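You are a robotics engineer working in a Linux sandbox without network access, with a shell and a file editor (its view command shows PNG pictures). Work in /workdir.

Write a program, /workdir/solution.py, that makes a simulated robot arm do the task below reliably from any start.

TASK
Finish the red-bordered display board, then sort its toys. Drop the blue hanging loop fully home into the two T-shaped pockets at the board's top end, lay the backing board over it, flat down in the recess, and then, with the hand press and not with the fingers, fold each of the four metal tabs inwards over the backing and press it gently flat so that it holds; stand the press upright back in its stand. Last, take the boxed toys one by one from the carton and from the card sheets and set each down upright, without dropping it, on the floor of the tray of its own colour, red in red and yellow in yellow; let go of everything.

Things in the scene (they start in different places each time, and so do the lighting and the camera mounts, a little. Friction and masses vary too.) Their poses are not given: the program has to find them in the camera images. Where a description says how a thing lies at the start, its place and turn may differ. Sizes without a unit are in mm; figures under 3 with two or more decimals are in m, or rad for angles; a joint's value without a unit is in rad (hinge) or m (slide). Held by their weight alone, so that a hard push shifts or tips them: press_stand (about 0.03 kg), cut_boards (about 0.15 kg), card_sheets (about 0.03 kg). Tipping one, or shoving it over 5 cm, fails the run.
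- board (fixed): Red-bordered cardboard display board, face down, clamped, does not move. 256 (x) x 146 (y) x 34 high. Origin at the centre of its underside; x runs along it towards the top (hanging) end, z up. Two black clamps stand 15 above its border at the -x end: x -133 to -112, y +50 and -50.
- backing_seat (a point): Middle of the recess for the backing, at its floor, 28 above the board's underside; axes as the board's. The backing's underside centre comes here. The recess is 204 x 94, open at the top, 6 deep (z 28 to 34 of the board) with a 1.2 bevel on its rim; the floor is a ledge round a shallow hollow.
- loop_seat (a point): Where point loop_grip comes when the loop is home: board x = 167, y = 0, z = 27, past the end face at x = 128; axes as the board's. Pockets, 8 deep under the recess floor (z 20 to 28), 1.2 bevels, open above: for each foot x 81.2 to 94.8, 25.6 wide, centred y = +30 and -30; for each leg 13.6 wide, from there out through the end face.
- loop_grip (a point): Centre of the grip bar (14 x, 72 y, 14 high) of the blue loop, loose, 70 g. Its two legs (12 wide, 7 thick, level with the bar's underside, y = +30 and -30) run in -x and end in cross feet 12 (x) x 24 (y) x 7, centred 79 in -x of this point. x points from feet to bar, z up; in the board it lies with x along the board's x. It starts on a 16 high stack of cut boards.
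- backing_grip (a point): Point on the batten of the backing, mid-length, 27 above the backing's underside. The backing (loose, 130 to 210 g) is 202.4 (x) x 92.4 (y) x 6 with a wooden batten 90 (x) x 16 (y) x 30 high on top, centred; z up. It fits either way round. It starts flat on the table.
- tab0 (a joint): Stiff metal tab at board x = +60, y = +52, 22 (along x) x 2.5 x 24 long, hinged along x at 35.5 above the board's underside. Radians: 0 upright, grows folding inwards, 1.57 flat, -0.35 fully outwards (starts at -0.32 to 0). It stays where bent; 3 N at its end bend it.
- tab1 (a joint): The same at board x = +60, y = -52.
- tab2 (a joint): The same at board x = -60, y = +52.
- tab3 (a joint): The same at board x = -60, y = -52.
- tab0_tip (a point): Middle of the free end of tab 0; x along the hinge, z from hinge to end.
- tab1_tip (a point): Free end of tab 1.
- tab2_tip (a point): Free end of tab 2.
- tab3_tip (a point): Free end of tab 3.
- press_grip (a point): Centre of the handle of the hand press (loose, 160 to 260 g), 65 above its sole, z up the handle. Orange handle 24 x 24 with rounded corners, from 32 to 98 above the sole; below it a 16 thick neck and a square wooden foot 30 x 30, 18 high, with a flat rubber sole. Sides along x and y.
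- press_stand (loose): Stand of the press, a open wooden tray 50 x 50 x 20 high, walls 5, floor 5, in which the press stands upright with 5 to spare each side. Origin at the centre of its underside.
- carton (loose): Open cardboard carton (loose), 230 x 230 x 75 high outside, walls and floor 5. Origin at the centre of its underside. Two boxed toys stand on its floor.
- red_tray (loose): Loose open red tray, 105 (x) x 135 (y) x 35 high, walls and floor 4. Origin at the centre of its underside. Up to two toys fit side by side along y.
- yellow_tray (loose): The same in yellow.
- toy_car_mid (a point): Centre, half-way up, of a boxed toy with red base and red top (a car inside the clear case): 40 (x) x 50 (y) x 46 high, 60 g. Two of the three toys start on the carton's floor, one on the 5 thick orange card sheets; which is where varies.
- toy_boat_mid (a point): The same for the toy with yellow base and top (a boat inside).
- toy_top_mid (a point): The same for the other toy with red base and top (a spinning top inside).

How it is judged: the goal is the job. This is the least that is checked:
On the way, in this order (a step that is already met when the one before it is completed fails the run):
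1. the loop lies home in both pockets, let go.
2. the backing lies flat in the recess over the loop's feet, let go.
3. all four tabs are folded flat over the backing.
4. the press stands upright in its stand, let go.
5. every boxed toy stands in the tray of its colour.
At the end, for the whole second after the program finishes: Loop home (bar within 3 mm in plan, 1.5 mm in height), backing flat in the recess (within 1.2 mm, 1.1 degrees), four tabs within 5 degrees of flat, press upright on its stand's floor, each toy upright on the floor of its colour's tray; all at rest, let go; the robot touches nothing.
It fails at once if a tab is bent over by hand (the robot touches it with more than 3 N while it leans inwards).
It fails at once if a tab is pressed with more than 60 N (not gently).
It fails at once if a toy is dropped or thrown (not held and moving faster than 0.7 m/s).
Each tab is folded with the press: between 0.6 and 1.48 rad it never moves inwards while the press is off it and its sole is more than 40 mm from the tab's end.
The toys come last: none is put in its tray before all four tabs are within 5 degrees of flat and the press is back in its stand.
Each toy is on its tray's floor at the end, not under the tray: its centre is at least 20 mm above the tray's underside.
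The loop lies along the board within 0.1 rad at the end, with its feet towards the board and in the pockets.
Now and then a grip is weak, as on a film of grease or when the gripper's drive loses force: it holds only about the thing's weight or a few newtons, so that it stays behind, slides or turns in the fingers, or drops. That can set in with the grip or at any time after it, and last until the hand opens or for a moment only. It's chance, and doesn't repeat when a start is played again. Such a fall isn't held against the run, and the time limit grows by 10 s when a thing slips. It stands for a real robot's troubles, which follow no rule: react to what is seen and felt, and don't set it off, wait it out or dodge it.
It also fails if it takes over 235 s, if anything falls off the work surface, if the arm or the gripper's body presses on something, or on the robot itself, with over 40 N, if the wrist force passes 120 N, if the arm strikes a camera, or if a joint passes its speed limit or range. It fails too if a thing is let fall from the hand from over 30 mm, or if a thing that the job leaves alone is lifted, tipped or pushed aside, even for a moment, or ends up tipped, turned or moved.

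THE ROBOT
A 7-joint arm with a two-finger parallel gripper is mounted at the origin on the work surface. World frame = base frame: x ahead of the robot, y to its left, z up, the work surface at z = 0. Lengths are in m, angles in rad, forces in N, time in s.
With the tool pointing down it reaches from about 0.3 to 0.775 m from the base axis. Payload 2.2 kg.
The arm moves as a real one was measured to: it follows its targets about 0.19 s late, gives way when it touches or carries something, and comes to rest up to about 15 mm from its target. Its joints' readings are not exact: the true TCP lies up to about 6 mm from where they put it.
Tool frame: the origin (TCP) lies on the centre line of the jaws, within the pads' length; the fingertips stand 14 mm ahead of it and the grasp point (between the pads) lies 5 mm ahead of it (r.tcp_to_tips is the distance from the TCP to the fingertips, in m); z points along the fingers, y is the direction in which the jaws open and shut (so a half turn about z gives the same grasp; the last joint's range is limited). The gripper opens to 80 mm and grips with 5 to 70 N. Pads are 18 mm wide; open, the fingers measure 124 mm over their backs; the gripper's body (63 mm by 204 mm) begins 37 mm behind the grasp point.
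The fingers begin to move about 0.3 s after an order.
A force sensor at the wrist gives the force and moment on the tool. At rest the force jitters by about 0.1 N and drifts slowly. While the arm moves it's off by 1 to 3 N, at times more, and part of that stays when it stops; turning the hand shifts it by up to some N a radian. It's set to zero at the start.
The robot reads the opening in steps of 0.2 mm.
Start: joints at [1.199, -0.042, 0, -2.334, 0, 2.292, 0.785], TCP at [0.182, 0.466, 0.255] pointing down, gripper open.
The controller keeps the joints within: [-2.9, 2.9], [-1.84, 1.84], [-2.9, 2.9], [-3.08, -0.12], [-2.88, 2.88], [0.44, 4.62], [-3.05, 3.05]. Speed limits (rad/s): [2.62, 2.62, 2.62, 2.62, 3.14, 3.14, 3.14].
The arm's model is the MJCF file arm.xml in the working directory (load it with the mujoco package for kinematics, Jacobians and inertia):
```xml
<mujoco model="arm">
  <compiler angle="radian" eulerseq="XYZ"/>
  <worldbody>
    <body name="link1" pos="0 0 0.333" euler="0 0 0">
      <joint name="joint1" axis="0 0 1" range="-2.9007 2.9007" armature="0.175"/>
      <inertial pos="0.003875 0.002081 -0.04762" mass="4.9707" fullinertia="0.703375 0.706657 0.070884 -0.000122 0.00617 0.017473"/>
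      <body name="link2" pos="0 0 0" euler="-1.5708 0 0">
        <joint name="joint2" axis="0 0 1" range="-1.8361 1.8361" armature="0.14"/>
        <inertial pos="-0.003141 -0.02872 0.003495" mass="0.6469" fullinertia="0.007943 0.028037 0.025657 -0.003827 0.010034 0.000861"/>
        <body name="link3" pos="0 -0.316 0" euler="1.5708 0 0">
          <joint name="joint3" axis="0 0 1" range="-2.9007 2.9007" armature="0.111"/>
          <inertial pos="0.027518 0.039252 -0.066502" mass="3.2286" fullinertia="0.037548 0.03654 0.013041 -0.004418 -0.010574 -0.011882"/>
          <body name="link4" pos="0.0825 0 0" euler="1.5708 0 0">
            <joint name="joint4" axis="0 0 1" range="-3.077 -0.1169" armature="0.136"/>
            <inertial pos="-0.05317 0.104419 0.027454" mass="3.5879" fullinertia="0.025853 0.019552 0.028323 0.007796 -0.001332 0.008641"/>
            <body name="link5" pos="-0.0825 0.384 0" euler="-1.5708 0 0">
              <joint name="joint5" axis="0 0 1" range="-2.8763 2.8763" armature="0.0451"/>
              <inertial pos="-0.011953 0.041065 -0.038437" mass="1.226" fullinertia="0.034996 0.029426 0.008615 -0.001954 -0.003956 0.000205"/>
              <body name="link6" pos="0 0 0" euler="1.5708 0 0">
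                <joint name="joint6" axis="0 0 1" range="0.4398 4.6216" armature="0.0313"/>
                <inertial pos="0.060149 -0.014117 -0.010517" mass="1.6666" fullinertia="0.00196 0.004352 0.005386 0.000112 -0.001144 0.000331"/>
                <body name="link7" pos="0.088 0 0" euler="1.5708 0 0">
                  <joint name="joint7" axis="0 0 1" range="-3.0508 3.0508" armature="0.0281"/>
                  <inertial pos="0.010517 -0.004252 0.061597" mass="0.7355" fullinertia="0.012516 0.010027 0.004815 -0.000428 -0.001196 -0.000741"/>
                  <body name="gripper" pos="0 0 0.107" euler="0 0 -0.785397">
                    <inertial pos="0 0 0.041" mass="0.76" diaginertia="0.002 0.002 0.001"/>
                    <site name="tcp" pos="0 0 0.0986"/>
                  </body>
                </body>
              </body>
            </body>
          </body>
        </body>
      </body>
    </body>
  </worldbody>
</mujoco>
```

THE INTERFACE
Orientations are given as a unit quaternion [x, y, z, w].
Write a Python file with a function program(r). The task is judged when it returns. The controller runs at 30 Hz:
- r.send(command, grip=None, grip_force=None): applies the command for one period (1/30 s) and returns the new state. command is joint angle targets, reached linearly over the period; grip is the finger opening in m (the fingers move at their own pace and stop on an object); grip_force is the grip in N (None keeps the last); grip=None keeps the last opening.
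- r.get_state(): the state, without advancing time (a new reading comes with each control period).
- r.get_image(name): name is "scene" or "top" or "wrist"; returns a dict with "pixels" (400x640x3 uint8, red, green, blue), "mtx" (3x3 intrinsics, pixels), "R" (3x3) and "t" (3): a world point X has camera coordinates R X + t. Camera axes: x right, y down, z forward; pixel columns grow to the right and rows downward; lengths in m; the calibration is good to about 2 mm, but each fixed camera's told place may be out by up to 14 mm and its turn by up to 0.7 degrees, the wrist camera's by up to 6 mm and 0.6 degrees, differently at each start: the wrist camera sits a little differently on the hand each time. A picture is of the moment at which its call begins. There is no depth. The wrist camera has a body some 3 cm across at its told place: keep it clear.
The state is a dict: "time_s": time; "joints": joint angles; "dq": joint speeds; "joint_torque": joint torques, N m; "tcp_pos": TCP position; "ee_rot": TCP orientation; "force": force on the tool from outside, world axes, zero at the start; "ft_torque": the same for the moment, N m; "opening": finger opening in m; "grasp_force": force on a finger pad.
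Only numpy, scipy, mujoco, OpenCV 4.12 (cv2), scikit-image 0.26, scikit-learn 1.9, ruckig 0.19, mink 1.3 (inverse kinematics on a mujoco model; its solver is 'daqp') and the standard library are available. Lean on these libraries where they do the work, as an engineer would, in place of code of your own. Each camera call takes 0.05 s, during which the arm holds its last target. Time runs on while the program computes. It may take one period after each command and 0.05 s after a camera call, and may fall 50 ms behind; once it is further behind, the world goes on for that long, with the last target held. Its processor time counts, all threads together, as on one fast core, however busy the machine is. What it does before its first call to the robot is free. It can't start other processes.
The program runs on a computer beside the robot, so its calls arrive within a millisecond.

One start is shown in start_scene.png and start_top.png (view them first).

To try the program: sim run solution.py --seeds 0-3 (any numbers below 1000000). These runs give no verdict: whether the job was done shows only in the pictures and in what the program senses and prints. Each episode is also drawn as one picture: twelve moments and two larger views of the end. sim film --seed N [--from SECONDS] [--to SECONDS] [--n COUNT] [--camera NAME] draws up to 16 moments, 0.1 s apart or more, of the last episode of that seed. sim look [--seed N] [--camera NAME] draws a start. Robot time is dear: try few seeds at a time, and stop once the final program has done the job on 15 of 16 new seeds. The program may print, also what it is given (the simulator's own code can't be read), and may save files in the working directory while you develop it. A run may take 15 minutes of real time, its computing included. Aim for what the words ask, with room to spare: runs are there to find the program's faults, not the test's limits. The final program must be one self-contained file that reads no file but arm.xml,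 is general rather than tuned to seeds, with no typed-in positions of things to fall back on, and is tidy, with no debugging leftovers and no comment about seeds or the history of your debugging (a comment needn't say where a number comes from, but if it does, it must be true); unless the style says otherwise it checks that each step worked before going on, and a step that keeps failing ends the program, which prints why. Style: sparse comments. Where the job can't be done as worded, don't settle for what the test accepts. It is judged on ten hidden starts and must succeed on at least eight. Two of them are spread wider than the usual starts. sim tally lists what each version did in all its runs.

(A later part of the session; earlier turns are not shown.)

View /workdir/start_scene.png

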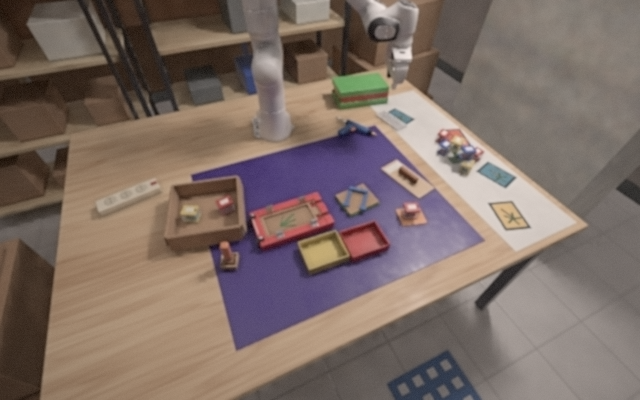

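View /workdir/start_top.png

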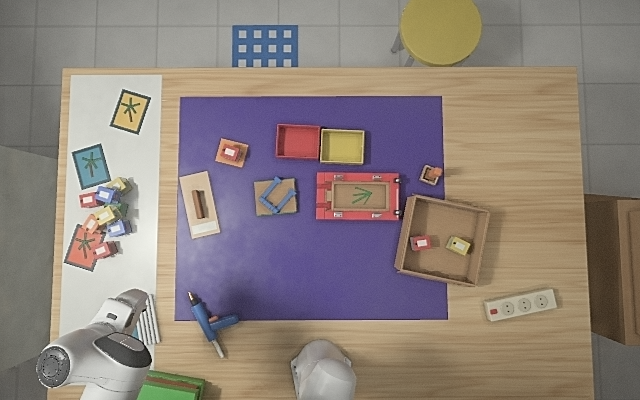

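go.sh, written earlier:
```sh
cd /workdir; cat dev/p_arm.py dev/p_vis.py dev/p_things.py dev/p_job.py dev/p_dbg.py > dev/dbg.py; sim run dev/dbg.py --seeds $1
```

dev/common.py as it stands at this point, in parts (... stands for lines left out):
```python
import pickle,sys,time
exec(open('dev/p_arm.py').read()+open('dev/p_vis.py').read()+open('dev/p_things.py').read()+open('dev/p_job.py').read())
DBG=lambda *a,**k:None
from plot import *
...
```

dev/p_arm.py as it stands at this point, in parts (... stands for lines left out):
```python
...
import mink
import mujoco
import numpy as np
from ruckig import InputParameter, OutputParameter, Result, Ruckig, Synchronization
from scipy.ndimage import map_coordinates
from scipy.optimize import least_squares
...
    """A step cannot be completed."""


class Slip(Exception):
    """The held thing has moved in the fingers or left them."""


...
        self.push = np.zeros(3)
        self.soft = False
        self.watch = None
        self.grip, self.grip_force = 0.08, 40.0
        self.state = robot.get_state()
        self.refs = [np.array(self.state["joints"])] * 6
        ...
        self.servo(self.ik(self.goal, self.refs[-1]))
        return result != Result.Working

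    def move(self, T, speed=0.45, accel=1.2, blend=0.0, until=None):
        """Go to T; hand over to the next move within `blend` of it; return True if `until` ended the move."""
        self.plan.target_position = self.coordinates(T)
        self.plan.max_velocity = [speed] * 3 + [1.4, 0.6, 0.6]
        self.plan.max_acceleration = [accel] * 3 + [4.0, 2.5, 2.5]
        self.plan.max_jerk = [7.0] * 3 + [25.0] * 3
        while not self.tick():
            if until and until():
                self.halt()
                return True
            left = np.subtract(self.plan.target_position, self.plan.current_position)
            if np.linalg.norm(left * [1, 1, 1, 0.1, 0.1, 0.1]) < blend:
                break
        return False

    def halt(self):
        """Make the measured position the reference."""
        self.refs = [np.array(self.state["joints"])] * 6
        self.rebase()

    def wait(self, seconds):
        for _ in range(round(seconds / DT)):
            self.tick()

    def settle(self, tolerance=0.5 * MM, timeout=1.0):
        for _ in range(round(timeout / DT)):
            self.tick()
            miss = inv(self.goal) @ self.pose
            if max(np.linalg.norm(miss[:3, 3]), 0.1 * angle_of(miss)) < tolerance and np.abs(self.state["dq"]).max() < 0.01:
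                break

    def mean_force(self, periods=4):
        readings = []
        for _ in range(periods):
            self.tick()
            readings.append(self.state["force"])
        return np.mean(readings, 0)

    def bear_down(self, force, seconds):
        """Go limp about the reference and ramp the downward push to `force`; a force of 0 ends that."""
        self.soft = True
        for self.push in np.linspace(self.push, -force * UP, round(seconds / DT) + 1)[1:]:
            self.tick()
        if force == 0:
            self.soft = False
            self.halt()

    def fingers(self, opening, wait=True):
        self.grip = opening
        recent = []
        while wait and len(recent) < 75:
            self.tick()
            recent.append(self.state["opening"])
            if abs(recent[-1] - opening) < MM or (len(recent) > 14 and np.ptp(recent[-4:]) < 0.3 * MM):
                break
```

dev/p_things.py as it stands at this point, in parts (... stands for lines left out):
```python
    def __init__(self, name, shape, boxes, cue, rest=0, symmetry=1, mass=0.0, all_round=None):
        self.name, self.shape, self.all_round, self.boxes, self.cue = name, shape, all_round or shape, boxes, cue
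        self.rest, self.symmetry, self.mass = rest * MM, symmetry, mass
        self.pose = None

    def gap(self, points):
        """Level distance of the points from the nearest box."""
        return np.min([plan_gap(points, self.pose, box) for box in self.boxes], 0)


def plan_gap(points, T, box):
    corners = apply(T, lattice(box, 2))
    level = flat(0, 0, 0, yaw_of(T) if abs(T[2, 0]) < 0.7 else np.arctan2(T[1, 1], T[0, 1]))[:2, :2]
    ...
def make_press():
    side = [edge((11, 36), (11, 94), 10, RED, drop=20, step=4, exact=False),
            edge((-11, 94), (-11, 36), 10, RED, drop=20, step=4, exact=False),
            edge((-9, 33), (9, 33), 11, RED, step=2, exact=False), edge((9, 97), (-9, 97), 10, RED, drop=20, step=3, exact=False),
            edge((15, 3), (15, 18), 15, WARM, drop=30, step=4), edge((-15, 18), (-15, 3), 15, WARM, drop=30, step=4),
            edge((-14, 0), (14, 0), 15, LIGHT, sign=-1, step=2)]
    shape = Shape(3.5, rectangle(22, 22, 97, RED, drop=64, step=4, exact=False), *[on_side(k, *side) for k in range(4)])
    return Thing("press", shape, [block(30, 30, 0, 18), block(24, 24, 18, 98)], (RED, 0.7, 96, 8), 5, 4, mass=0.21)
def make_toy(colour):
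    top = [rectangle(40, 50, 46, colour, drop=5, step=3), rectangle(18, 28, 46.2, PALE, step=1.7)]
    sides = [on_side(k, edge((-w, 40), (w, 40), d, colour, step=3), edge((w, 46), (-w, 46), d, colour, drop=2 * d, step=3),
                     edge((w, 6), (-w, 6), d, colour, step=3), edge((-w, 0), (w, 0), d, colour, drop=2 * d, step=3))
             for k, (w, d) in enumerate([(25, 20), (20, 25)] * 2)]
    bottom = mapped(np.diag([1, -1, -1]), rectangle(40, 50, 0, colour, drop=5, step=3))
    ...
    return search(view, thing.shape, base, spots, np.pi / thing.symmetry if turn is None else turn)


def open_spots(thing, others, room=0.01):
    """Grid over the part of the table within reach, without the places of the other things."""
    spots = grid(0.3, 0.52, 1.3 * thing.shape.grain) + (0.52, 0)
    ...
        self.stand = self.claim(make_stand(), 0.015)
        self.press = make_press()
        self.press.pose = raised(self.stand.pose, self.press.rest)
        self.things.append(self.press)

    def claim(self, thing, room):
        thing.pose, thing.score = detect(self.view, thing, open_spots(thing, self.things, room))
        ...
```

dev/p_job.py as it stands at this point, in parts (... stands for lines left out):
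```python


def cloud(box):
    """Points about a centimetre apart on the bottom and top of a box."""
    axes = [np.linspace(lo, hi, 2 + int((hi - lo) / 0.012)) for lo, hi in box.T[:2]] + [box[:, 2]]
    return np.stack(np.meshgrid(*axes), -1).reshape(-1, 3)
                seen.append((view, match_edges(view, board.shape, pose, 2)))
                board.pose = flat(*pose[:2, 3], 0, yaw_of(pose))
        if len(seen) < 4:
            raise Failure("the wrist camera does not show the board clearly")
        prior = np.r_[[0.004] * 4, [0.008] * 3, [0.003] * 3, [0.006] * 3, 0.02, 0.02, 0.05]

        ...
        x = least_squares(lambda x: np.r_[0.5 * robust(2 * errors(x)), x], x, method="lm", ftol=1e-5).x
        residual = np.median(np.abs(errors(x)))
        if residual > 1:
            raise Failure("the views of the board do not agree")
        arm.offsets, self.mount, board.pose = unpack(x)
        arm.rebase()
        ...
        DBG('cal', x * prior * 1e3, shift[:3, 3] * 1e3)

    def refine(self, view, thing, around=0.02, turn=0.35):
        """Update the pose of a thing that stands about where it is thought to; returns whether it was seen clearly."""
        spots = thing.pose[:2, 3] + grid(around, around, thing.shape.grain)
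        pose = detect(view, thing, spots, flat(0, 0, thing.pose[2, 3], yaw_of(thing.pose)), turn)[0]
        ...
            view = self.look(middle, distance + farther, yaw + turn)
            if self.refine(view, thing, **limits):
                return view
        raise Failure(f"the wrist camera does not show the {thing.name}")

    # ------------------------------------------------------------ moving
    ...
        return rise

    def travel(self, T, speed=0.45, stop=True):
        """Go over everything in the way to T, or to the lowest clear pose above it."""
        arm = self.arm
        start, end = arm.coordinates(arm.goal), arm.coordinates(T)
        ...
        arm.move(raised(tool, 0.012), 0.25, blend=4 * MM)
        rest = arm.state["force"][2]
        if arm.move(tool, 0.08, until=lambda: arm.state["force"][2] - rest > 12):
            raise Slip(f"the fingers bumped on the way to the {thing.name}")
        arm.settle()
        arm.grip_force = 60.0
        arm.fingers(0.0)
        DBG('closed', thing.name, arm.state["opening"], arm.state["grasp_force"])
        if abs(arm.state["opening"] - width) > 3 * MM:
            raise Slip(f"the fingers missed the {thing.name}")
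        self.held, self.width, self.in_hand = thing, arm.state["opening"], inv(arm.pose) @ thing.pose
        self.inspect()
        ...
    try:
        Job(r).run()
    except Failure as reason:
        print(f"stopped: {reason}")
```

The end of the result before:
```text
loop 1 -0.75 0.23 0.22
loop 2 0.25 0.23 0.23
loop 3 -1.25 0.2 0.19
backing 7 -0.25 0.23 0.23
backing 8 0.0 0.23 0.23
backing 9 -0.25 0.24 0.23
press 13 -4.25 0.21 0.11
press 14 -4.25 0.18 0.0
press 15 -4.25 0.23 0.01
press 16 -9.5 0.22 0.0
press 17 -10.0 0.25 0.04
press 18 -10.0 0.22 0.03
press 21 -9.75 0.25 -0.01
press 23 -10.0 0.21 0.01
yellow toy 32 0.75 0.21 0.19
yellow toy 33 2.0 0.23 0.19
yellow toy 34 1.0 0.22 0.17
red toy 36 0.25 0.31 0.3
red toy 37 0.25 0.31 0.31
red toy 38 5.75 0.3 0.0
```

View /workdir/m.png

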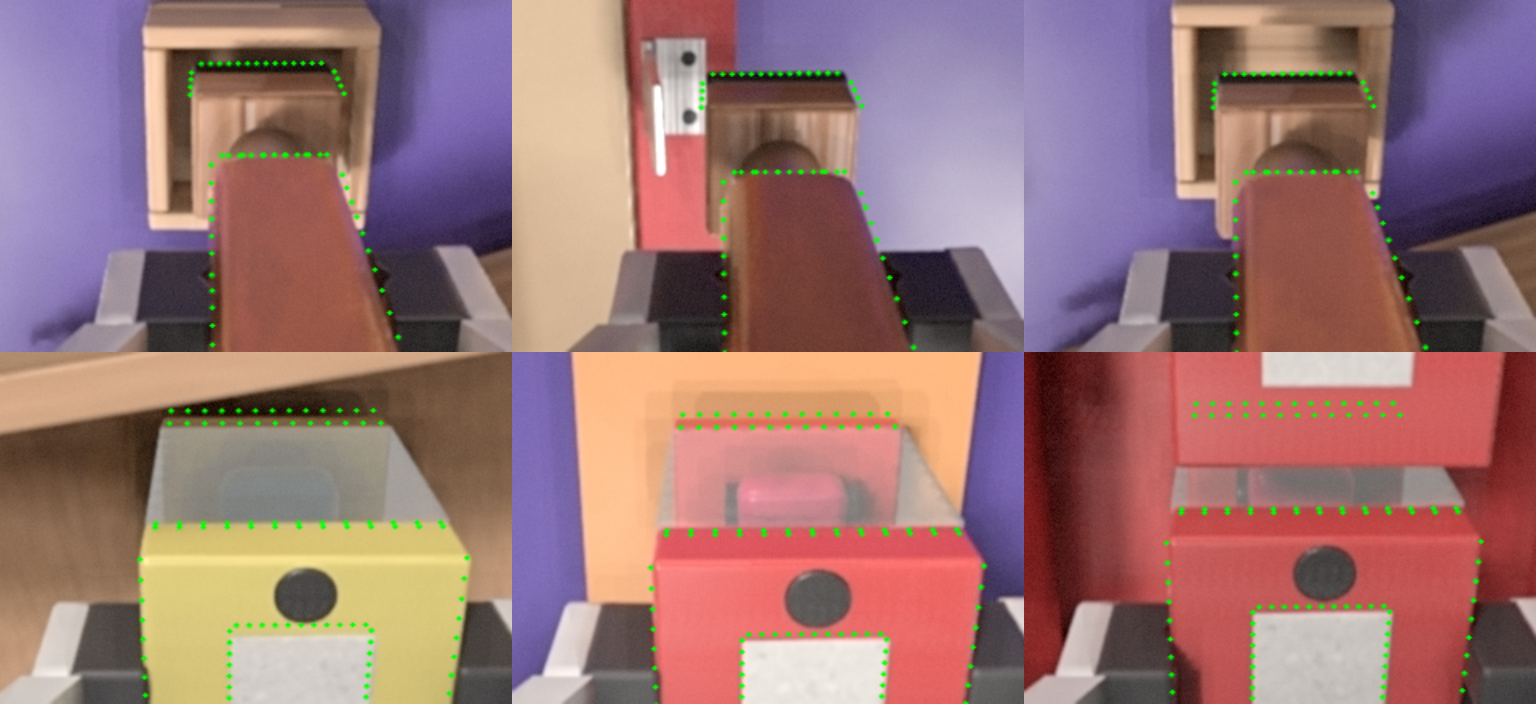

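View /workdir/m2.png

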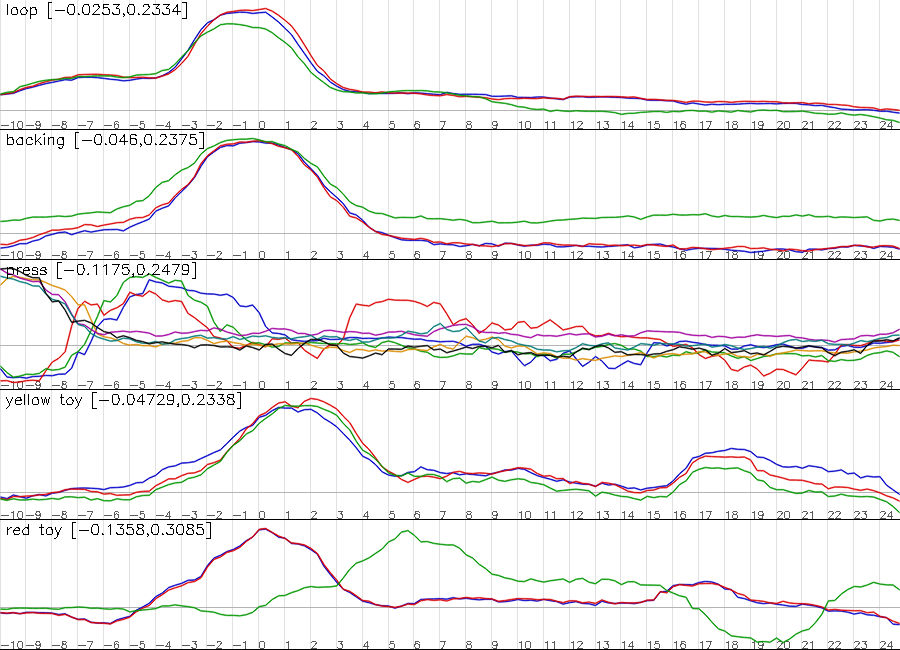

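```bash
cd /workdir; python - <<'E'
s=open('dev/p_arm.py').read()
i=s.index('    def move(')
s=s[:i]+'''    def move(self, T, speed=0.45, accel=1.2, blend=0.0, until=None):
        """Go to T; hand over to the next move within `blend` of it; return True if `until` ended the move."""
        self.plan.target_position = self.coordinates(T)
        self.plan.max_velocity = [speed] * 3 + [1.3, 0.6, 0.6]
        self.plan.max_acceleration = [accel] * 3 + [3 * accel, 2 * accel, 2 * accel]
        self.plan.max_jerk = [7.0] * 3 + [25.0] * 3
        while not self.tick():
            if until and until():
                self.halt()
                return True
            left = np.subtract(self.plan.target_position, self.plan.current_position)
            if np.linalg.norm(left * [1, 1, 1, 0.1, 0.1, 0.1]) < blend:
                break
        return False

    def halt(self):
        """Make the measured position the reference, and stop pushing."""
        self.refs = [np.array(self.state["joints"])] * 6
        self.soft, self.push, self.integral = False, np.zeros(3), np.zeros(7)
        self.rebase()

    def brake(self):
        self.plan.control_interface, self.plan.max_acceleration = ControlInterface.Velocity, [2.0] * 3 + [5.0] * 3
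        self.plan.max_jerk = [20.0] * 3 + [50.0] * 3
        while not self.tick():
            pass
        self.plan.control_interface = ControlInterface.Position
        self.rebase()

    def wait(self, seconds):
        for _ in range(round(seconds / DT)):
            self.tick()

    def settle(self, tolerance=0.5 * MM, timeout=1.2):
        for _ in range(round(timeout / DT)):
            self.tick()
            miss = inv(self.goal) @ self.pose
            if max(np.linalg.norm(miss[:3, 3]), 0.1 * angle_of(miss)) < tolerance and np.abs(self.state["dq"]).max() < 0.01:
                break

    def mean_force(self, periods=4):
        readings = []
        for _ in range(periods):
            self.tick()
            readings.append(self.state["force"])
        return np.mean(readings, 0)

    def bear_down(self, force, seconds):
        """Go limp about the reference and ramp the downward push to `force`; a force of 0 ends that."""
        self.soft = True
        for self.push in np.linspace(self.push, -force * UP, round(seconds / DT) + 1)[1:]:
            self.tick()
        if force == 0:
            self.halt()

    def fingers(self, opening):
        """Move the fingers and wait until they arrive or stop."""
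        self.grip, recent = opening, []
        while len(recent) < 75:
            self.tick()
            recent.append(self.state["opening"])
            if abs(recent[-1] - opening) < MM or (len(recent) > 14 and np.ptp(recent[-4:]) < 0.3 * MM):
                break
'''
s=s.replace("from ruckig import Input","from ruckig import ControlInterface, Input")
s=s.replace("self.grip, self.grip_force = 0.08, 40.0","self.grip, self.grip_force = 0.08, GRIP").replace("MM = 1e-3\n","MM = 1e-3\nGRIP, TIGHT_GRIP = 50.0, 70.0\n")
s=s.replace('''    """The held thing has moved in the fingers or left them."""''','''    """An attempt went wrong in a way that a fresh grip may mend."""''').replace('class Slip','class Mishap')
open('dev/p_arm.py','w').write(s)
s=open('dev/p_things.py').read()
s=s.replace("edge((-9, 33), (9, 33), 11,","edge((-9, 34.5), (9, 34.5), 10.5,").replace("edge((-14, 0), (14, 0), 15,","edge((-14, 0.5), (14, 0.5), 14.3,").replace("edge((w, 6), (-w, 6)","edge((w, 4), (-w, 4)")
s=s.replace('''        self.pose = None
''','''        self.middle = (np.min(boxes, (0, 1)) + np.max(boxes, (0, 1))) / 2
        self.pose = None

    @property
    def centre(self):
        return apply(self.pose, self.middle)
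''')
s=s.replace('''        self.things.append(self.press)
''','''        self.cut_boards = Thing("cut boards", None, [block(140, 150, 0, 16)], None)
        self.cut_boards.pose = flat(*self.loop.centre[:2], 0)
        self.things += [self.press, self.cut_boards]

    def support(self, spots, without):
        """Height of whatever lies under each level spot."""
        height = np.zeros(len(spots))
        for thing in self.things:
            for box in thing.boxes if thing is not without and thing is not self.cut_boards else []:
                under = plan_gap(spots, thing.pose, box) == 0
                height[under] = np.maximum(height[under], top_of(thing.pose, box))
        return height
''')
s=s.replace('''def plan_gap(''','''def top_of(T, box):
    return apply(T, lattice(box, 2))[:, 2].max()


def plan_gap(''')
i=s.index('def open_spots')
s=s[:i]+'''def detect_fallen(views, thing, spots, heights):
    """Search for a thing that may lie any way up, or lean, with its middle over the spots; returns pose and score."""
    shape, rng = thing.all_round, np.random.default_rng(0)
    leans = [(0, 0, 0)] + [0.45 * np.array([x, y, 0]) for x, y in ((1, 0), (-1, 0), (0, 1), (0, -1))]
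    lies = {1: [], 2: [(np.pi / 2, 0, 0), (0, np.pi / 2, 0), (np.pi, 0, 0)], 4: [(np.pi / 2, 0, 0)]}[thing.symmetry]
    centred = frame(-thing.middle)
    radius = np.linalg.norm(shape.points - thing.middle, axis=1).max()
    yaws = np.linspace(0, 2 * np.pi, int(radius / shape.grain * 3) + 1)[1:]

    def best(poses, grain, count, keep, views=views):
        score = np.mean([scores(view, shape, poses @ centred, grain, count) for view in views], 0)
        order = np.argsort(-score)[:keep]
        return poses[order], score[order]

    results = []
    for lie in [(0, 0, 0)] + lies:
        found = []
        for lean in leans:
            base = frame(rotvec=lean) @ frame(rotvec=lie)
            base[2, 3] = -min(apply(base @ centred, lattice(box, 2))[:, 2].min() for box in thing.boxes)
            poses = spread(base[None], spots, yaws)
            poses[:, 2, 3] += np.repeat(heights, len(yaws))
            poses = best(poses, 1.3 * shape.grain, 37, 400, views[:1])[0]
            found.append(best(poses, 1.3 * shape.grain, 120, 12)[0])
        poses = np.vstack(found)
        for size, keep in ((1, 40), (0.8, 25), (0.6, 12), (0.4, 6), (0.25, 3), (0.15, 1)):
            tries = np.repeat(poses, 1500 // len(poses), 0)
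            tries[:, :3, 3] += rng.normal(size=(len(tries), 3)) * (1, 1, 1.6) * size * shape.grain
            turns = Rotation.from_rotvec(rng.normal(size=(len(tries), 3)) * size * 1.3 * shape.grain / radius)
            tries[:, :3, :3] = turns.as_matrix() @ tries[:, :3, :3]
            poses, score = best(np.vstack([poses, tries]), shape.grain * (0.3 + size), 120, keep)
        results.append((poses[0] @ centred, score[0]))
    DBG('fallen', np.array([r[1] for r in results]))
    return max(results, key=lambda result: result[1])


'''+s[i:]
open('dev/p_things.py','w').write(s)
E
cat > dev/p_job.py <<'E'


# ---------------------------------------------------------------- hand and eye

PADS = 5 * MM
HAND_BOXES = [block(63, 204, -90, -32), block(100, 100, -230, -90)]


def finger_boxes(opening):
    half = opening / MM / 2
    return [box for s in (1, -1)
            for box in (block(20, 15, -3, 14, 0, s * (half + 7.5)), block(22, 23, -35, -3, 0, s * (half + 11.5)))]


def cloud(box):
    """Points about a centimetre apart on the bottom and top of a box."""
    axes = [np.linspace(lo, hi, 2 + int((hi - lo) / 0.012)) for lo, hi in box.T[:2]] + [box[:, 2]]
    return np.stack(np.meshgrid(*axes), -1).reshape(-1, 3)


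def grasp(z, yaw):
    """Tool pose in a thing's frame that puts the middle of the pads z (mm) above its origin."""
    return hand((z * MM + PADS) * UP, yaw)


def aimed(point, jaws, approach):
    """Tool pose with the middle of the pads at a point, for given directions of the jaws and the fingers."""
    approach = approach - jaws * (approach @ jaws)
    approach /= np.linalg.norm(approach)
    T = frame(point - PADS * approach)
    T[:3, :3] = np.c_[np.cross(jaws, approach), jaws, approach]
    return T


def upward_axis(T):
    """The thing's own axis that points most nearly up."""
    k = np.abs(T[2, :3]).argmax()
    return np.eye(3)[k] * np.sign(T[2, k])


def levelled(T, axis):
    """The rotation of T, turned the shortest way to make the thing's own `axis` point up."""
    out = np.eye(4)
    out[:3, :3] = Rotation.align_vectors(UP, T[:3, :3] @ axis)[0].as_matrix() @ T[:3, :3]
    return out


class Handler:
    """Seeing, moving, taking and setting down, and getting back a thing that has slipped."""

    def __init__(self, robot):
        self.robot, self.arm = robot, Arm(robot)
        self.mount = inv(self.arm.pose) @ told_camera(robot.get_image("wrist"))
        overhead = robot.get_image("top")
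        self.scene = Scene(View(overhead, told_camera(overhead)))
        self.held = None
        self.in_hand = self.as_taken = self.source = None
        self.width = self.slid = self.baseline = self.clarity = 0.0
        self.arm.watch = self.feel

    def say(self, text):
        print(f"{self.arm.time:5.1f} s: {text}")

    # ------------------------------------------------------------ seeing

    def snap(self):
        state = self.arm.state = self.robot.get_state()
        tool = self.arm.pose
        view = View(self.robot.get_image("wrist"), tool @ self.mount, state["joints"], tool)
        view.hide(tool, finger_boxes(state["opening"]))
        return view

    def look(self, point, distance, yaw=None, tilt=(0, 0)):
        yaw = self.arm.plan.current_position[3] if yaw is None else yaw
        T = hand((0, 0, 0), yaw, tilt)
        T[:3, 3] = point - apply(T @ self.mount, (0, 0, distance))
        T[:2, 3] *= np.clip(np.hypot(*T[:2, 3]), 0.28, 0.73) / np.hypot(*T[:2, 3])
        if not self.reachable(T):
            T = T @ flat(0, 0, 0, 0.4 * np.sign(self.twist(T)))
        self.travel(T)
        self.arm.settle(1.5 * MM, 0.4)
        return self.snap()

    def calibrate(self):
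        """Find the joint offsets, the wrist camera's mount and the board together, from five views of the board."""
        arm, board = self.arm, self.scene.board
        rough, along, seen = board.pose, yaw_of(board.pose), []
        across = wrap(along - np.pi / 2, np.pi)
        for distance, turn, tilt in ((0.34, 1.57, (0, 0)), (0.23, 1.1, (0, 0.25)), (0.27, 0, (0.35, 0)),
                                     (0.25, 0, (-0.3, -0.2)), (0.25, -1.5, (0, 0))):
            view = self.look(apply(board.pose, 0.034 * UP), distance, across + turn, tilt)
            guess = detect(view, board, board.pose[:2, 3] + grid(0.04, 0.04, 0.008), flat(0, 0, 0, along), 0.1)[0]
            pose = fit([view], board.shape, guess, (8, 8, 8, 1.5, 1.5, 3), reaches=(12, 8, 4, 3, 2))
            if agreement(view, board.shape, pose) > 0.6:
                seen.append((view, match_edges(view, board.shape, pose, 2)))
                board.pose = flat(*pose[:2, 3], 0, yaw_of(pose))
        if len(seen) < 4:
            raise Failure("the wrist camera does not show the board clearly")
        prior = np.r_[[0.004] * 4, [0.008] * 3, [0.003] * 3, [0.006] * 3, 0.02, 0.02, 0.05]

        def unpack(x):
            x = x * prior
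            return x[:7], self.mount @ frame(x[7:10], x[10:13]), board.pose @ flat(x[13], x[14], 0, x[15])

        def errors(x):
            offsets, mount, pose = unpack(x)
            return np.concatenate([misfit(v, pose, m, arm.fk(v.joints + offsets) @ mount) for v, m in seen])

        x = least_squares(lambda x: np.r_[0.3 * errors(x), x], np.zeros(16), method="lm").x
        x = least_squares(lambda x: np.r_[0.5 * robust(2 * errors(x)), x], x, method="lm", ftol=1e-5).x
        DBG('cal', len(seen), np.median(np.abs(errors(x))), x * prior * 1e3)
        if np.median(np.abs(errors(x))) > 1:
            raise Failure("the views of the board do not agree")
        arm.offsets, self.mount, board.pose = unpack(x)
        arm.rebase()
        for thing in self.scene.things[1:]:
            thing.pose = frame((board.pose - rough)[:3, 3]) @ thing.pose

    def refine(self, view, thing, around=0.02, turn=0.35, least=0.42):
        """Update the pose of a thing that stands about where it is thought to; returns whether it was seen clearly."""
        spots = thing.pose[:2, 3] + grid(around, around, thing.shape.grain)
        pose = detect(view, thing, spots, flat(0, 0, thing.pose[2, 3], yaw_of(thing.pose)), turn)[0]
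        pose = fit([view], thing.shape, pose, (5, 5, 0, 0, 0, 5))
        share = agreement(view, thing.shape, pose)
        DBG('refine', thing.name, share, (pose - thing.pose)[:3, 3] * 1e3, view=view, shape=thing.shape, T=pose)
        if share > least:
            thing.pose = pose
        return share > least

    def sight(self, thing, distance, yaw=None, **limits):
        """Look at a thing and update its pose, from other sides too if glare hides it."""
        yaw = self.arm.plan.current_position[3] if yaw is None else yaw
        for turn, farther in ((0, 0), (0.9, 0.05), (-0.9, 0.09)):
            view = self.look(thing.centre, distance + farther, yaw + turn)
            if self.refine(view, thing, **limits):
                return view
        raise Mishap(f"the wrist camera does not show the {thing.name}")

    def relocate(self, thing):
        """Find a thing near its last known place, whichever way it lies, from two sides."""
        centre = thing.centre * (1, 1, 0) + 0.02 * UP
        for distance, around in ((0.28, 0.09), (0.36, 0.17)):
            first = self.look(centre, distance)
            views = [first, self.look(centre, distance, yaw_of(first.tool) - 1.9 * np.sign(self.twist(first.tool)))]
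            spots = centre[:2] + grid(around, around, 1.6 * thing.all_round.grain)
            for other in self.scene.things:
                if other is not thing and other.name == thing.name:
                    spots = spots[other.gap(spots) > 0.005]
            heights = self.scene.support(spots, thing)
            near = first.shows(np.c_[spots, heights + 0.02], *thing.cue[:2], 0.035)
            if not near.any():
                continue
            pose, score = detect_fallen(views, thing, spots[near], heights[near])
            pose = fit(views, thing.all_round, pose, (3, 3, 3, 3, 3, 3), frame(apply(pose, thing.middle)), (6, 4, 3))
            for v in views: DBG('relocate', thing.name, score, pose[:3, 3] * 1e3, pose[2, :3], view=v, shape=thing.all_round, T=pose)
            if score > 0.3:
                thing.pose = pose
                return
        raise Failure(f"cannot find the {thing.name} again")

    # ------------------------------------------------------------ moving

    def twist(self, T):
        """About where the last joint would be for this tool pose, with the sign of the tool's yaw."""
        return self.arm.coordinates(T)[3] - np.arctan2(T[1, 3], T[0, 3]) - np.pi / 4

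    def reachable(self, T):
        return abs(self.twist(T)) < 2.8

    def effort(self, T):
        return abs(self.arm.coordinates(T)[3] - self.arm.plan.current_position[3]) + 100 * (not self.reachable(T))

    def clash(self, tools, opening, load=None, skip=None, margin=4 * MM):
        """How far the hand and its load (thing, pose in hand) would have to rise at these poses to clear everything."""
        camera = self.mount[:3, 3] + [[-0.018], [0.018]]
        points = [cloud(box) for box in HAND_BOXES + [camera] + finger_boxes(opening)]
        if load:
            skip = load[0]
            points += [apply(load[1], cloud(box)) for box in skip.boxes]
        points = np.vstack(points)
        points = np.vstack([apply(T, points) for T in tools])
        points = points[points[:, 2] < points[:, 2].min() + 0.12]
        rise = -points[:, 2].min()
        for thing in self.scene.things:
            for box in thing.boxes if thing is not skip else []:
                top = top_of(thing.pose, box)
                low = points[points[:, 2] < top - rise]
                low = low[plan_gap(low, thing.pose, box) < margin]
                rise = max(rise, top - low[:, 2].min(initial=top - rise))
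        return rise

    def glide(self, T, speed, blend=0.0):
        """A move through free space: gentle with a load, gentler with a weak grip, and stopped by a bump."""
        arm = self.arm
        accel = 1.2 if not self.held else 0.35 if self.weak else 0.7
        start = arm.state["force"] * (1, 1, 0)
        if arm.move(T, speed, accel, blend, until=lambda: np.linalg.norm(arm.state["force"] - start) > 18):
            raise Mishap("the hand bumped into something")

    def travel(self, T):
        """Go over everything in the way to T, or to the lowest clear pose above it."""
        arm = self.arm

        def height():
            start, end = arm.coordinates(arm.goal), arm.coordinates(T)
            count = 3 + int(np.linalg.norm((end - start) * (1, 1, 0, 0.1, 0.1, 0.1)) / 0.025)
            path = [hand((*x[:2], 0), x[3], x[4:]) for x in np.linspace(start, end, count)]
            load = self.held and (self.held, self.in_hand)
            return self.clash(path, max(arm.grip, arm.state["opening"]), load, margin=0.014) + (0.016 if load else 0.02)

        for _ in range(2 if self.held else 1):
            level = height()
            if arm.goal[2, 3] > level - 4 * MM:
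                break
            self.glide(raised(arm.goal, level - arm.goal[2, 3]), 0.25, 0 if self.held else 3 * MM)
            if self.held:
                self.inspect()
        self.source = None
        self.glide(raised(T, max(0, level - T[2, 3])), 0.3 if self.held else 0.45)

    def free_spot(self, thing):
        """The nearest place on the table, well within reach, with room to turn a thing over."""
        spots = grid(0.12, 0.33, 0.015) + (0.43, 0)
        spots = spots[np.abs(np.hypot(*spots.T) - 0.46) < 0.11]
        room = np.min([other.gap(spots) for other in self.scene.things if other is not thing], 0)
        distance = np.linalg.norm(spots - self.arm.goal[:2, 3], axis=1)
        return spots[np.argmax(np.minimum(room, 0.13) - 0.05 * distance)]

    # ------------------------------------------------------------ holding

    @property
    def weak(self):
        return self.arm.state["grasp_force"] < 0.85 * GRIP

    def feel(self):
        """Runs every period: tighten a grip that falters, and notice a thing leaving the fingers."""
        if not self.held:
            return
        if self.weak:
            self.arm.grip_force = TIGHT_GRIP
        if self.arm.state["opening"] < self.width - 5 * MM:
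            thing = self.drop_load()
            self.arm.halt() if self.arm.soft else self.arm.brake()
            raise Mishap(f"the {thing.name} left the fingers")

    def drop_load(self):
        thing, self.held, self.arm.payload = self.held, None, 0.1
        thing.pose = self.arm.pose @ self.in_hand
        return thing

    def slide(self, view, low, high):
        """How far the held thing is along the fingers from where it was taken, and how clearly it shows there."""
        shifts = np.arange(low, high, 0.25) * MM
        poses = np.array([view.tool @ frame(shift * UP) @ self.as_taken for shift in shifts])
        score = scores(view, self.held.all_round, poses, 0.8 * MM, 1000)
        peak = shifts[np.argmax(score * (1 - 8 * np.abs(shifts - self.baseline - self.slid)))]
        weight = np.maximum(score - 0.7 * score.max(), 1e-9) * (np.abs(shifts - peak) < 3 * MM)
        return weight @ shifts / weight.sum(), score.max()

    def inspect(self):
        """Check the held thing in the picture and follow its sliding; give up a bad grip while still over the source."""
        view, thing = self.snap(), self.held
        shift, clarity = self.slide(view, -12, 28)
        self.slid = shift - self.baseline if abs(shift - self.baseline) > 1.5 * MM else 0.0
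        self.in_hand = frame(self.slid * UP) @ self.as_taken
        DBG('inspect', thing.name, (shift - self.baseline) * 1e3, clarity / self.clarity, self.arm.state["grasp_force"], view=view, shape=thing.all_round, T=view.tool @ self.in_hand)
        if clarity < 0.35 * self.clarity:
            raise Mishap(f"the {thing.name} has turned in the fingers")
        if self.source is not None and (self.weak or self.slid > 2.5 * MM):
            raise Mishap(f"the grip on the {thing.name} is weak")
        return view

    def take(self, thing, tool, width, spare=0.016):
        arm = self.arm
        arm.grip, arm.grip_force = width + spare, GRIP
        self.travel(tool)
        arm.fingers(arm.grip)
        self.glide(raised(tool, 0.02), 0.2, 4 * MM)
        rest = arm.state["force"][2]
        if arm.move(tool, 0.05, until=lambda: arm.state["force"][2] - rest > 9):
            raise Mishap(f"the fingers bumped on the way to the {thing.name}")
        arm.settle()
        arm.fingers(0.0)
        DBG('closed', thing.name, arm.state["opening"] * 1e3, arm.state["grasp_force"])
        if abs(arm.state["opening"] - width) > 3 * MM:
            raise Mishap(f"the fingers missed the {thing.name}")
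        self.held, self.width, self.source = thing, arm.state["opening"], thing.pose
        view = self.snap()
        if thing.symmetry == 1:
            thing.pose = fit([view], thing.shape, thing.pose, (0.7, 0.7, 0.3, 0.1, 0.1, 0.4), view.tool, (6, 4, 3, 2))
        self.in_hand = self.as_taken = inv(view.tool) @ thing.pose
        self.baseline = self.slid = 0.0
        self.baseline, self.clarity = self.slide(view, -5, 5)
        DBG('baseline', self.baseline * 1e3, self.clarity, (thing.pose - self.source)[:3, 3] * 1e3, view=view, shape=thing.all_round, T=thing.pose)
        arm.payload = 0.1 + thing.mass
        self.glide(raised(tool, 0.007), 0.05)
        arm.wait(0.1)
        self.inspect()

    def tool_for(self, pose):
        return pose @ inv(self.in_hand)

    def lower(self, pose, force, beyond=3 * MM, speed=0.02):
        """Lower the held thing towards `pose` and bear down on it; returns its height above that and the force felt."""
        arm = self.arm
        rest = arm.mean_force()[2]
        arm.move(raised(self.tool_for(pose), -beyond), speed, until=lambda: arm.state["force"][2] - rest > 0.5 * force + 3)
        arm.halt()
        arm.bear_down(force, 0.3)
        felt = arm.mean_force(7)[2] - rest
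        height = (arm.pose @ self.in_hand - pose)[2, 3]
        DBG('lower', (inv(pose) @ arm.pose @ self.in_hand)[:3, 3] * 1e3, felt)
        arm.bear_down(0, 0.2)
        return height, felt

    def seat(self, pose, hover, force):
        """From above `pose`, put the held thing down there, trying a little to each side if it catches on a rim."""
        for x, y in ((0, 0), (1.7, 0), (-1.7, 0), (0, 1.7), (0, -1.7)):
            target = pose @ flat(x * MM, y * MM, 0)
            if x or y:
                self.glide(raised(self.arm.goal, 3 * MM), 0.05)
            for _ in range(2):
                slid = self.slid
                self.glide(raised(self.tool_for(target), hover), 0.15)
                self.arm.settle(0.4 * MM)
                self.inspect()
                if abs(self.slid - slid) < MM:
                    break
            height, slid = self.lower(target, force)[0], self.slid
            if height > 2 * MM:
                self.inspect()
            if height - (self.slid - slid) < 2 * MM:
                return
        raise Mishap(f"the {self.held.name} does not go down into its place")

    def carry(self, pose):
        self.travel(self.tool_for(pose))
        self.arm.wait(0.1)
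        return self.inspect()

    def release(self, spare=0.012):
        self.drop_load()
        self.arm.fingers(self.width + spare)

    # ------------------------------------------------------------ recovering

    def resting(self, thing, turned, spot, height=0.0):
        """Pose of a thing with the given rotation that rests at a height with its middle over a spot."""
        T = frame((*spot, height)) @ turned @ frame(-thing.middle)
        return raised(T, height - min(apply(T, lattice(box, 2))[:, 2].min() for box in thing.boxes))

    def park(self):
        """Set the held thing down, where it was taken if still above there, and let go."""
        thing, arm = self.held, self.arm
        if self.source is not None:
            pose, self.source = self.source, None
        else:
            now = arm.pose @ self.in_hand
            spot, height = self.parking_place(thing)
            pose = self.resting(thing, levelled(now, upward_axis(now)), spot, height)
            self.glide(raised(arm.goal, 0.01), 0.1)
            tool = self.tool_for(pose)
            path = [frame((tool - arm.goal)[:3, 3] * (s, s, 0)) @ arm.goal for s in np.linspace(0, 1, 15)]
            rise = self.clash(path, self.width, (thing, self.in_hand), margin=0.02) + 0.02
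            self.glide(raised(arm.goal, max(rise, 0)), 0.15)
            self.glide(raised(tool, arm.goal[2, 3] - tool[2, 3]), 0.2)
        above = raised(self.tool_for(pose), 0.018)
        if arm.goal[2, 3] > above[2, 3]:
            self.glide(above, 0.1)
        self.lower(pose, 4, 0.008, 0.03)
        self.release()
        thing.pose = pose

    def parking_place(self, thing):
        return self.free_spot(thing), 0.0

    def recover(self, thing):
        """Empty the hand, find the thing and stand it upright if it has toppled."""
        if self.held:
            self.park()
        self.arm.fingers(min(0.08, max(self.arm.grip, self.arm.state["opening"] + 0.012)))
        self.glide(raised(self.arm.goal, 0.05), 0.1)
        self.arm.grip = 0.08
        for _ in range(6):
            self.relocate(thing)
            upright = tilt_of(thing.pose) < (0.6 if thing.symmetry == 1 else 0.15)
            if upright:
                return
            if thing.symmetry == 1:
                raise Failure(f"the {thing.name} lies in a way that it cannot be gripped")
            self.turn_up(thing)
        raise Failure(f"cannot stand the {thing.name} upright")

    def turn_up(self, thing):
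        """One step towards upright: a quarter turn with a tilted hand, or else a move to a place that allows one."""
        T, up = thing.pose, upward_axis(thing.pose)
        size = np.ptp(thing.boxes[-1], axis=0)
        point = apply(T, (0, 0, 0.068) if thing.symmetry == 4 else thing.middle)
        radial = np.r_[point[:2], 0] / np.hypot(*point[:2])
        flat_down = T[2, :3] @ up > 0.98
        axes = [s * np.eye(3)[k] for k in (0, 1) for s in (1, -1) if not up[k]]
        for jaws in axes if flat_down and up[2] <= 0 and 0.33 < np.hypot(*point[:2]) < 0.6 else []:
            new_up = UP if up[2] == 0 else np.cross(jaws, up)
            tool = aimed(point + 4 * MM * UP, T[:3, :3] @ jaws, -T[:3, :3] @ (up + new_up))
            width = size @ np.abs(jaws)
            spot = self.free_spot(thing)
            if tool[:3, 1] @ radial > 0.85 and self.clash([tool], width + 0.02, skip=thing) < 0:
                self.say(f"turning the {thing.name} up")
                self.take(thing, tool, width, 0.02)
                return self.move_to(self.resting(thing, levelled(T, new_up), spot))
        options = []
        for jaws in axes:
            width = size @ np.abs(jaws)
            for lift in (2, 8, 13, 17) if thing.symmetry == 2 else (1, 5):
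                for spare in (0.02, 0.01):
                    tool = aimed(point + lift * MM * UP, T[:3, :3] @ jaws, -UP)
                    cost = 2000 * max(0, self.clash([tool], width + spare, skip=thing, margin=2 * MM) + MM)
                    options.append((cost + 0.1 * (lift - 100 * spare) + 8 * abs(tool[2, 1]) + 0.3 * self.effort(tool), tool, width, spare))
        _, tool, width, spare = min(options, key=lambda option: option[0])
        self.say(f"moving the {thing.name} to an open place")
        self.take(thing, tool, width, spare)
        spot, turned = self.free_spot(thing), levelled(T, up)
        jaws = (turned @ inv(self.in_hand))[:2, 1]
        turn = np.arctan2(spot[1], spot[0]) - np.arctan2(jaws[1], jaws[0])
        poses = [self.resting(thing, flat(0, 0, 0, turn + a) @ turned, spot) for a in (0, np.pi)]
        self.move_to(min(poses, key=lambda pose: self.effort(self.tool_for(pose))))

    def move_to(self, pose):
        self.carry(pose)
        self.glide(raised(self.tool_for(pose), 0.008), 0.1)
        self.lower(pose, 4, 0.006)
        self.release(0.02)
        self.glide(self.arm.goal @ frame(-0.05 * UP), 0.1)
        self.arm.grip = 0.08

    def persist(self, thing, attempt):
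        """Run `attempt` until it works, getting the thing back after each mishap."""
        for tries in range(6):
            try:
                if tries:
                    self.recover(thing)
                return attempt(bool(tries))
            except Mishap as mishap:
                self.say(mishap)
        raise Failure(f"six attempts with the {thing.name} went wrong")


# ---------------------------------------------------------------- the job

class Job(Handler):
    def __init__(self, robot):
        super().__init__(robot)
        self.tabs_up = sorted(TABS, key=lambda tab: (tab[0], -tab[0] * tab[1]))

    def best_grip(self, thing, grips, opening):
        """Of the grips (in the thing's frame, best first), the one that is clear of other things and easy to reach."""
        def cost(k):
            tool = thing.pose @ grips[k]
            return self.effort(tool) + 4 * (k // 2) + 2e4 * max(0, self.clash([tool], opening, skip=thing))
        return grips[min(range(len(grips)), key=cost)]

    def confirm(self, thing, home, distance, yaw, plan, height):
        """Check in the picture that a thing lies at `home`, within the given distances (mm)."""
        for turn in (0, 0.8):
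            view = self.look(apply(home, thing.middle), distance, yaw + turn)
            pose = fit([view], thing.shape, home, (3, 3, 2, 1.5, 1.5, 2), frame(apply(home, thing.middle)))
            miss = (apply(pose, thing.middle) - apply(home, thing.middle)) / MM
            share = agreement(view, thing.shape, pose)
            DBG('confirm', thing.name, share, miss, np.degrees(angle_of(inv(home) @ pose)), view=view, shape=thing.shape, T=pose)
            if share > 0.42 and np.hypot(*miss[:2]) < plan and abs(miss[2]) < height and angle_of(inv(home) @ pose) < 0.06:
                thing.pose = home
                return
        raise Mishap(f"the {thing.name} is not in its place")

    def place_loop(self, located):
        loop, home = self.scene.loop, self.scene.board.pose @ LOOP_SEAT
        grip = self.best_grip(loop, [grasp(z, a) for z in (4, 7) for a in (np.pi / 2, -np.pi / 2)], 0.03)
        if not located:
            self.sight(loop, 0.21, yaw_of(loop.pose @ grip))
        if not self.reachable(home @ grip):
            grip = grip @ flat(0, 0, 0, np.pi)
        self.take(loop, loop.pose @ grip, 0.014)
        self.carry(home)
        self.seat(home, 0.017, 6)
        self.release()
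        self.confirm(loop, home, 0.2, yaw_of(self.arm.goal), 2, 3)

    def place_backing(self, located):
        backing, board = self.scene.backing, self.scene.board
        # The camera should face the label, whose edge shows the backing's place in the hand.
        grip = grasp(23, np.pi if self.reachable(backing.pose @ grasp(23, np.pi)) else 0)
        if not located:
            self.sight(backing, 0.31, yaw_of(backing.pose @ grip))
        self.take(backing, backing.pose @ grip, 0.016)
        home = min((board.pose @ BACKING_SEAT @ flat(0, 0, 0, a) for a in (0, np.pi)),
                   key=lambda pose: self.effort(self.tool_for(pose)))
        self.carry(home)
        self.seat(home, 0.01, 8)
        self.release()
        self.confirm(backing, home, 0.24, wrap(yaw_of(home) - np.pi / 2, np.pi), 1.6, 3)

    def parking_place(self, thing):
        if thing is not self.scene.press:
            return super().parking_place(thing)
        ends = apply(self.scene.board.pose, [(0.085, 0, 0), (-0.085, 0, 0)])[:, :2]
        return min(ends, key=lambda end: np.linalg.norm(end - self.arm.goal[:2, 3])), 0.034

    def fold(self, x, y, turn):
        """Sweep the press's foot over a tab from outside, then press the tab flat."""
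        arm = self.arm

        def sole(out, up):
            return self.scene.board.pose @ flat(x * MM, np.sign(y) * out * MM, up * MM, turn)

        def check_grip():
            self.inspect()
            if self.weak or abs(self.slid) > 2 * MM:
                raise Mishap("the press is slipping")

        self.travel(self.tool_for(sole(81, 52)))
        check_grip()
        self.glide(self.tool_for(sole(81, 52)), 0.12)
        for out, up, speed in ((66, 51, 0.06), (50, 48, 0.04), (39, 44, 0.04), (36, 41, 0.03)):
            self.glide(self.tool_for(sole(out, up)), speed, 1.5 * MM if out > 36 else 0)
        height, _ = self.lower(sole(36, TAB_TOP), 14)
        check_grip()
        if abs(height) > 1.7 * MM:
            raise Mishap("a tab did not go flat")

    def use_press(self, located):
        press, stand, board = self.scene.press, self.scene.stand, self.scene.board
        if not located:
            self.sight(stand, 0.24, turn=np.pi / 4)
            press.pose = raised(stand.pose, press.rest)
        else:
            press.pose = self.settled(press)
        grips = [press.pose @ grasp(67, k * np.pi / 2) for k in range(4)]
        self.take(press, min(grips, key=lambda T: self.effort(T) + 2e4 * max(0, self.clash([T], 0.04, skip=press))), 0.024)
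        # The jaws close along the direction of the push, so that the press cannot swing.
        turn = yaw_of(inv(self.in_hand))
        turn = min((-turn, np.pi - turn), key=lambda a: self.effort(self.tool_for(board.pose @ flat(0, 0, 0, a))))
        while self.tabs_up:
            self.fold(*self.tabs_up[0], turn)
            self.tabs_up.pop(0)
        place = min((flat(0, 0, press.rest, k * np.pi / 2) for k in range(4)), key=lambda T: self.effort(
            self.tool_for(stand.pose @ T)) + 2e4 * max(0, self.clash([self.tool_for(stand.pose @ T)], 0.036, skip=press)))
        view = self.carry(stand.pose @ place)
        view.hide(view.tool @ self.in_hand, press.boxes)
        self.refine(view, stand, 0.03 if located else 0.006, least=0.5)
        self.seat(stand.pose @ place, 0.02, 5)
        self.release()
        self.confirm(stand, stand.pose, 0.24, yaw_of(self.arm.goal), 4, 5)

    def settled(self, thing):
        """The pose of a thing found upright, made level and put on the surface under it if that is about its height."""
        height = self.scene.support(thing.pose[None, :2, 3], thing)[0]
        height = thing.rest if thing is self.scene.press and self.scene.stand.gap(thing.pose[:2, 3]) == 0 else height
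        z = height if abs(thing.pose[2, 3] - height) < 6 * MM else thing.pose[2, 3]
        return flat(*thing.centre[:2], z, yaw_of(thing.pose))

    def find_toys(self, holder, count, distance, colours):
        """Find toys standing on a holder, out of the colours still missing."""
        half = holder.boxes[0][1, 0] - 0.02 if count > 1 else 0.04
        spots = grid(half, half, 0.005)
        spots = apply(holder.pose, np.c_[spots, np.zeros(len(spots))])[:, :2]
        for turn in (0, 1.2, -1.2):
            view = self.look(holder.centre, distance, wrap(yaw_of(holder.pose), np.pi / 2) + turn)
            left, free, toys = list(colours), spots, []
            for _ in range(count):
                options = [make_toy(colour) for colour in set(left)]
                for toy in options:
                    toy.pose, toy.score = detect(view, toy, free)
                DBG('toys', [(t.name, round(t.score, 2)) for t in options])
                toys.append(max(options, key=lambda option: option.score))
                left.remove(toys[-1].colour)
                free = free[toys[-1].gap(free) > 0.02]
            if min(toy.score for toy in toys) > 0.55:
                self.scene.things += toys
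                if count > 1:
                    self.refine(view, holder, 0.015, 0.1, 0.35)
                return toys
        raise Failure(f"cannot find the toys of the {holder.name}")

    def plan_toy(self, toy, share):
        """A grip and a place in the tray for which the hand is clear at both ends, leaving room for one more if `share`."""
        tray, best = self.scene.trays[toy.colour], (np.inf,)
        grips = [(grasp(z, a + b), width) for a, width in ((np.pi / 2, 0.04), (0, 0.05)) for z in (38, 41.5) for b in (0, np.pi)]
        grips = [(1e3 * max(0, self.clash([toy.pose @ g], w + 0.016, skip=toy) + 2 * MM) + 0.3 * (k // 2)
                  + 0.05 * self.effort(toy.pose @ g), g, w) for k, (g, w) in enumerate(grips)]
        for grip_cost, grip, width in sorted(grips, key=lambda option: option[0]):
            def blocked(place):
                tool = raised(tray.pose @ place @ grip, 2 * MM)
                return 1e3 * max(0, self.clash([tool], width + 0.01, (toy, inv(grip))))

            places = [(0.02 * abs(x) + 0.5 * (k % 2) + 0.2 * (y != 0), x, y, k * np.pi / 2) for k in range(4) for x in (0, 14, -14)
                      for y in [0] * (not share) + [29 + 3 * (k % 2), -29 - 3 * (k % 2)]]
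            for cost, x, y, yaw in sorted(places):
                place = flat(x * MM, y * MM, 4 * MM, yaw)
                cost += grip_cost + 0.05 * (abs(self.twist(tray.pose @ place @ grip) - self.twist(toy.pose @ grip))
                                            + 100 * (not self.reachable(tray.pose @ place @ grip)))
                if cost < best[0]:
                    cost += blocked(place) + (blocked(flat(x * MM, -y * MM, 4 * MM, yaw)) if share else 0)
                    best = min(best, (cost, grip, width, place), key=lambda option: option[0])
        DBG('plan', best[0], best[2], best[1][2, 3], best[3][:2, 3] * 1e3, yaw_of(best[3]))
        return best[1:]

    def place_toy(self, toy, share, located):
        tray = self.scene.trays[toy.colour]
        if located:
            toy.pose = self.settled(toy)
            self.sight(tray, 0.25)
        grip, width, place = self.plan_toy(toy, share)
        if abs(toy.pose[2, 3] - self.settled(toy)[2, 3]) < MM or not located:
            self.sight(toy, 0.18, yaw_of(toy.pose @ grip), around=0.01, turn=0.2)
        self.take(toy, toy.pose @ grip, width)
        self.carry(tray.pose @ place)
        self.seat(tray.pose @ place, 0.008, 4)
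        self.release(0.01)
        self.confirm(toy, toy.pose, 0.22, yaw_of(self.arm.goal), 5, 6)

    def sort_toys(self):
        scene, missing = self.scene, [RED, RED, YELLOW]
        for tray in scene.trays.values():
            self.sight(tray, 0.25, 0)
        for holder, count, distance in ((scene.carton, 2, 0.34), (scene.card, 1, 0.22)):
            toys = self.find_toys(holder, count, distance, missing)
            if holder is scene.card:
                holder.boxes = [block(75, 90, 0, 5)]
            for toy in toys:
                missing.remove(toy.colour)
                self.persist(toy, lambda located: self.place_toy(toy, toy.colour in missing, located))
                self.say(f"a {toy.name} stands in its tray")

    def run(self):
        self.calibrate()
        self.persist(self.scene.loop, self.place_loop)
        self.say("the loop is home")
        self.persist(self.scene.backing, self.place_backing)
        self.say("the backing lies in the recess")
        self.persist(self.scene.press, self.use_press)
        self.say("the tabs are flat and the press is back in its stand")
        self.sort_toys()
        self.arm.wait(0.3)
        self.say("done")


def program(r):
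    try:
        Job(r).run()
    except (Failure, Mishap) as reason:
        print(f"stopped: {reason}")
E
sed -i 's/Job.say/Handler.say/g' dev/p_dbg.py; rm data/run_5a0b.txt; time bash dev/go.sh 1-4
```

```text
seed 1: ran (91.4 s, 10.53 s of it while the program computed)
  peaks (forces smoothed over 0.04 s; joint_speed as a share of its limit): {'wrist_N': 20.76, 'joint_speed': 0.86}
  printed:
     21.5 s: the loop is home
     36.0 s: the backing lies in the recess
     40.8 s: the grip on the press is weak
     51.4 s: the grip on the press is weak
     65.8 s: the press is slipping
     74.0 s: moving the press to an open place
     79.4 s: the fingers bumped on the way to the press
     81.1 s: the hand bumped into something
     85.5 s: moving the press to an open place
     90.0 s: the fingers bumped on the way to the press
    stopped: six attempts with the press went wrong
    data/run_5a0b
seed 2: ran (93.41 s, 8.34 s of it while the program computed)
  peaks (forces smoothed over 0.04 s; joint_speed as a share of its limit): {'wrist_N': 7.43, 'joint_speed': 0.52}
  printed:
     21.0 s: the loop is home
     35.7 s: the backing lies in the recess
     40.8 s: the grip on the press is weak
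     51.0 s: the grip on the press is weak
     61.4 s: the grip on the press is weak
     71.4 s: the grip on the press is weak
     81.6 s: the grip on the press is weak
     92.0 s: the grip on the press is weak
    stopped: six attempts with the press went wrong
    data/run_5a0b
seed 3: ran (130.62 s, 5.94 s of it while the program computed)
  peaks (forces smoothed over 0.04 s; joint_speed as a share of its limit): {'wrist_N': 9.64, 'joint_speed': 0.58}
  printed:
     22.1 s: the loop is home
     37.2 s: the backing lies in the recess
     44.6 s: the press is slipping
     86.2 s: the tabs are flat and the press is back in its stand
    102.9 s: a red toy stands in its tray
    114.7 s: a red toy stands in its tray
    128.9 s: a yellow toy stands in its tray
    129.2 s: done
    data/run_5a0b
seed 4: ran (109.92 s, 2.13 s of it while the program computed)
  peaks (forces smoothed over 0.04 s; joint_speed as a share of its limit): {'wrist_N': 9.39, 'joint_speed': 0.62}
  printed:
     20.9 s: the loop is home
     35.6 s: the backing lies in the recess
     68.3 s: the tabs are flat and the press is back in its stand
     84.0 s: a red toy stands in its tray
     95.5 s: a red toy stands in its tray
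    108.3 s: a yellow toy stands in its tray
    108.6 s: done
    data/run_5a0b
seed 1 drawn, picture: /workdir/pics/film_8_1.png
seed 2 drawn, picture: /workdir/pics/film_8_2.png
seed 3 drawn, picture: /workdir/pics/film_8_3.png
seed 4 drawn, picture: /workdir/pics/film_8_4.png
4 run

real	2m59.226s
user	0m0.034s
sys	0m0.015s
```

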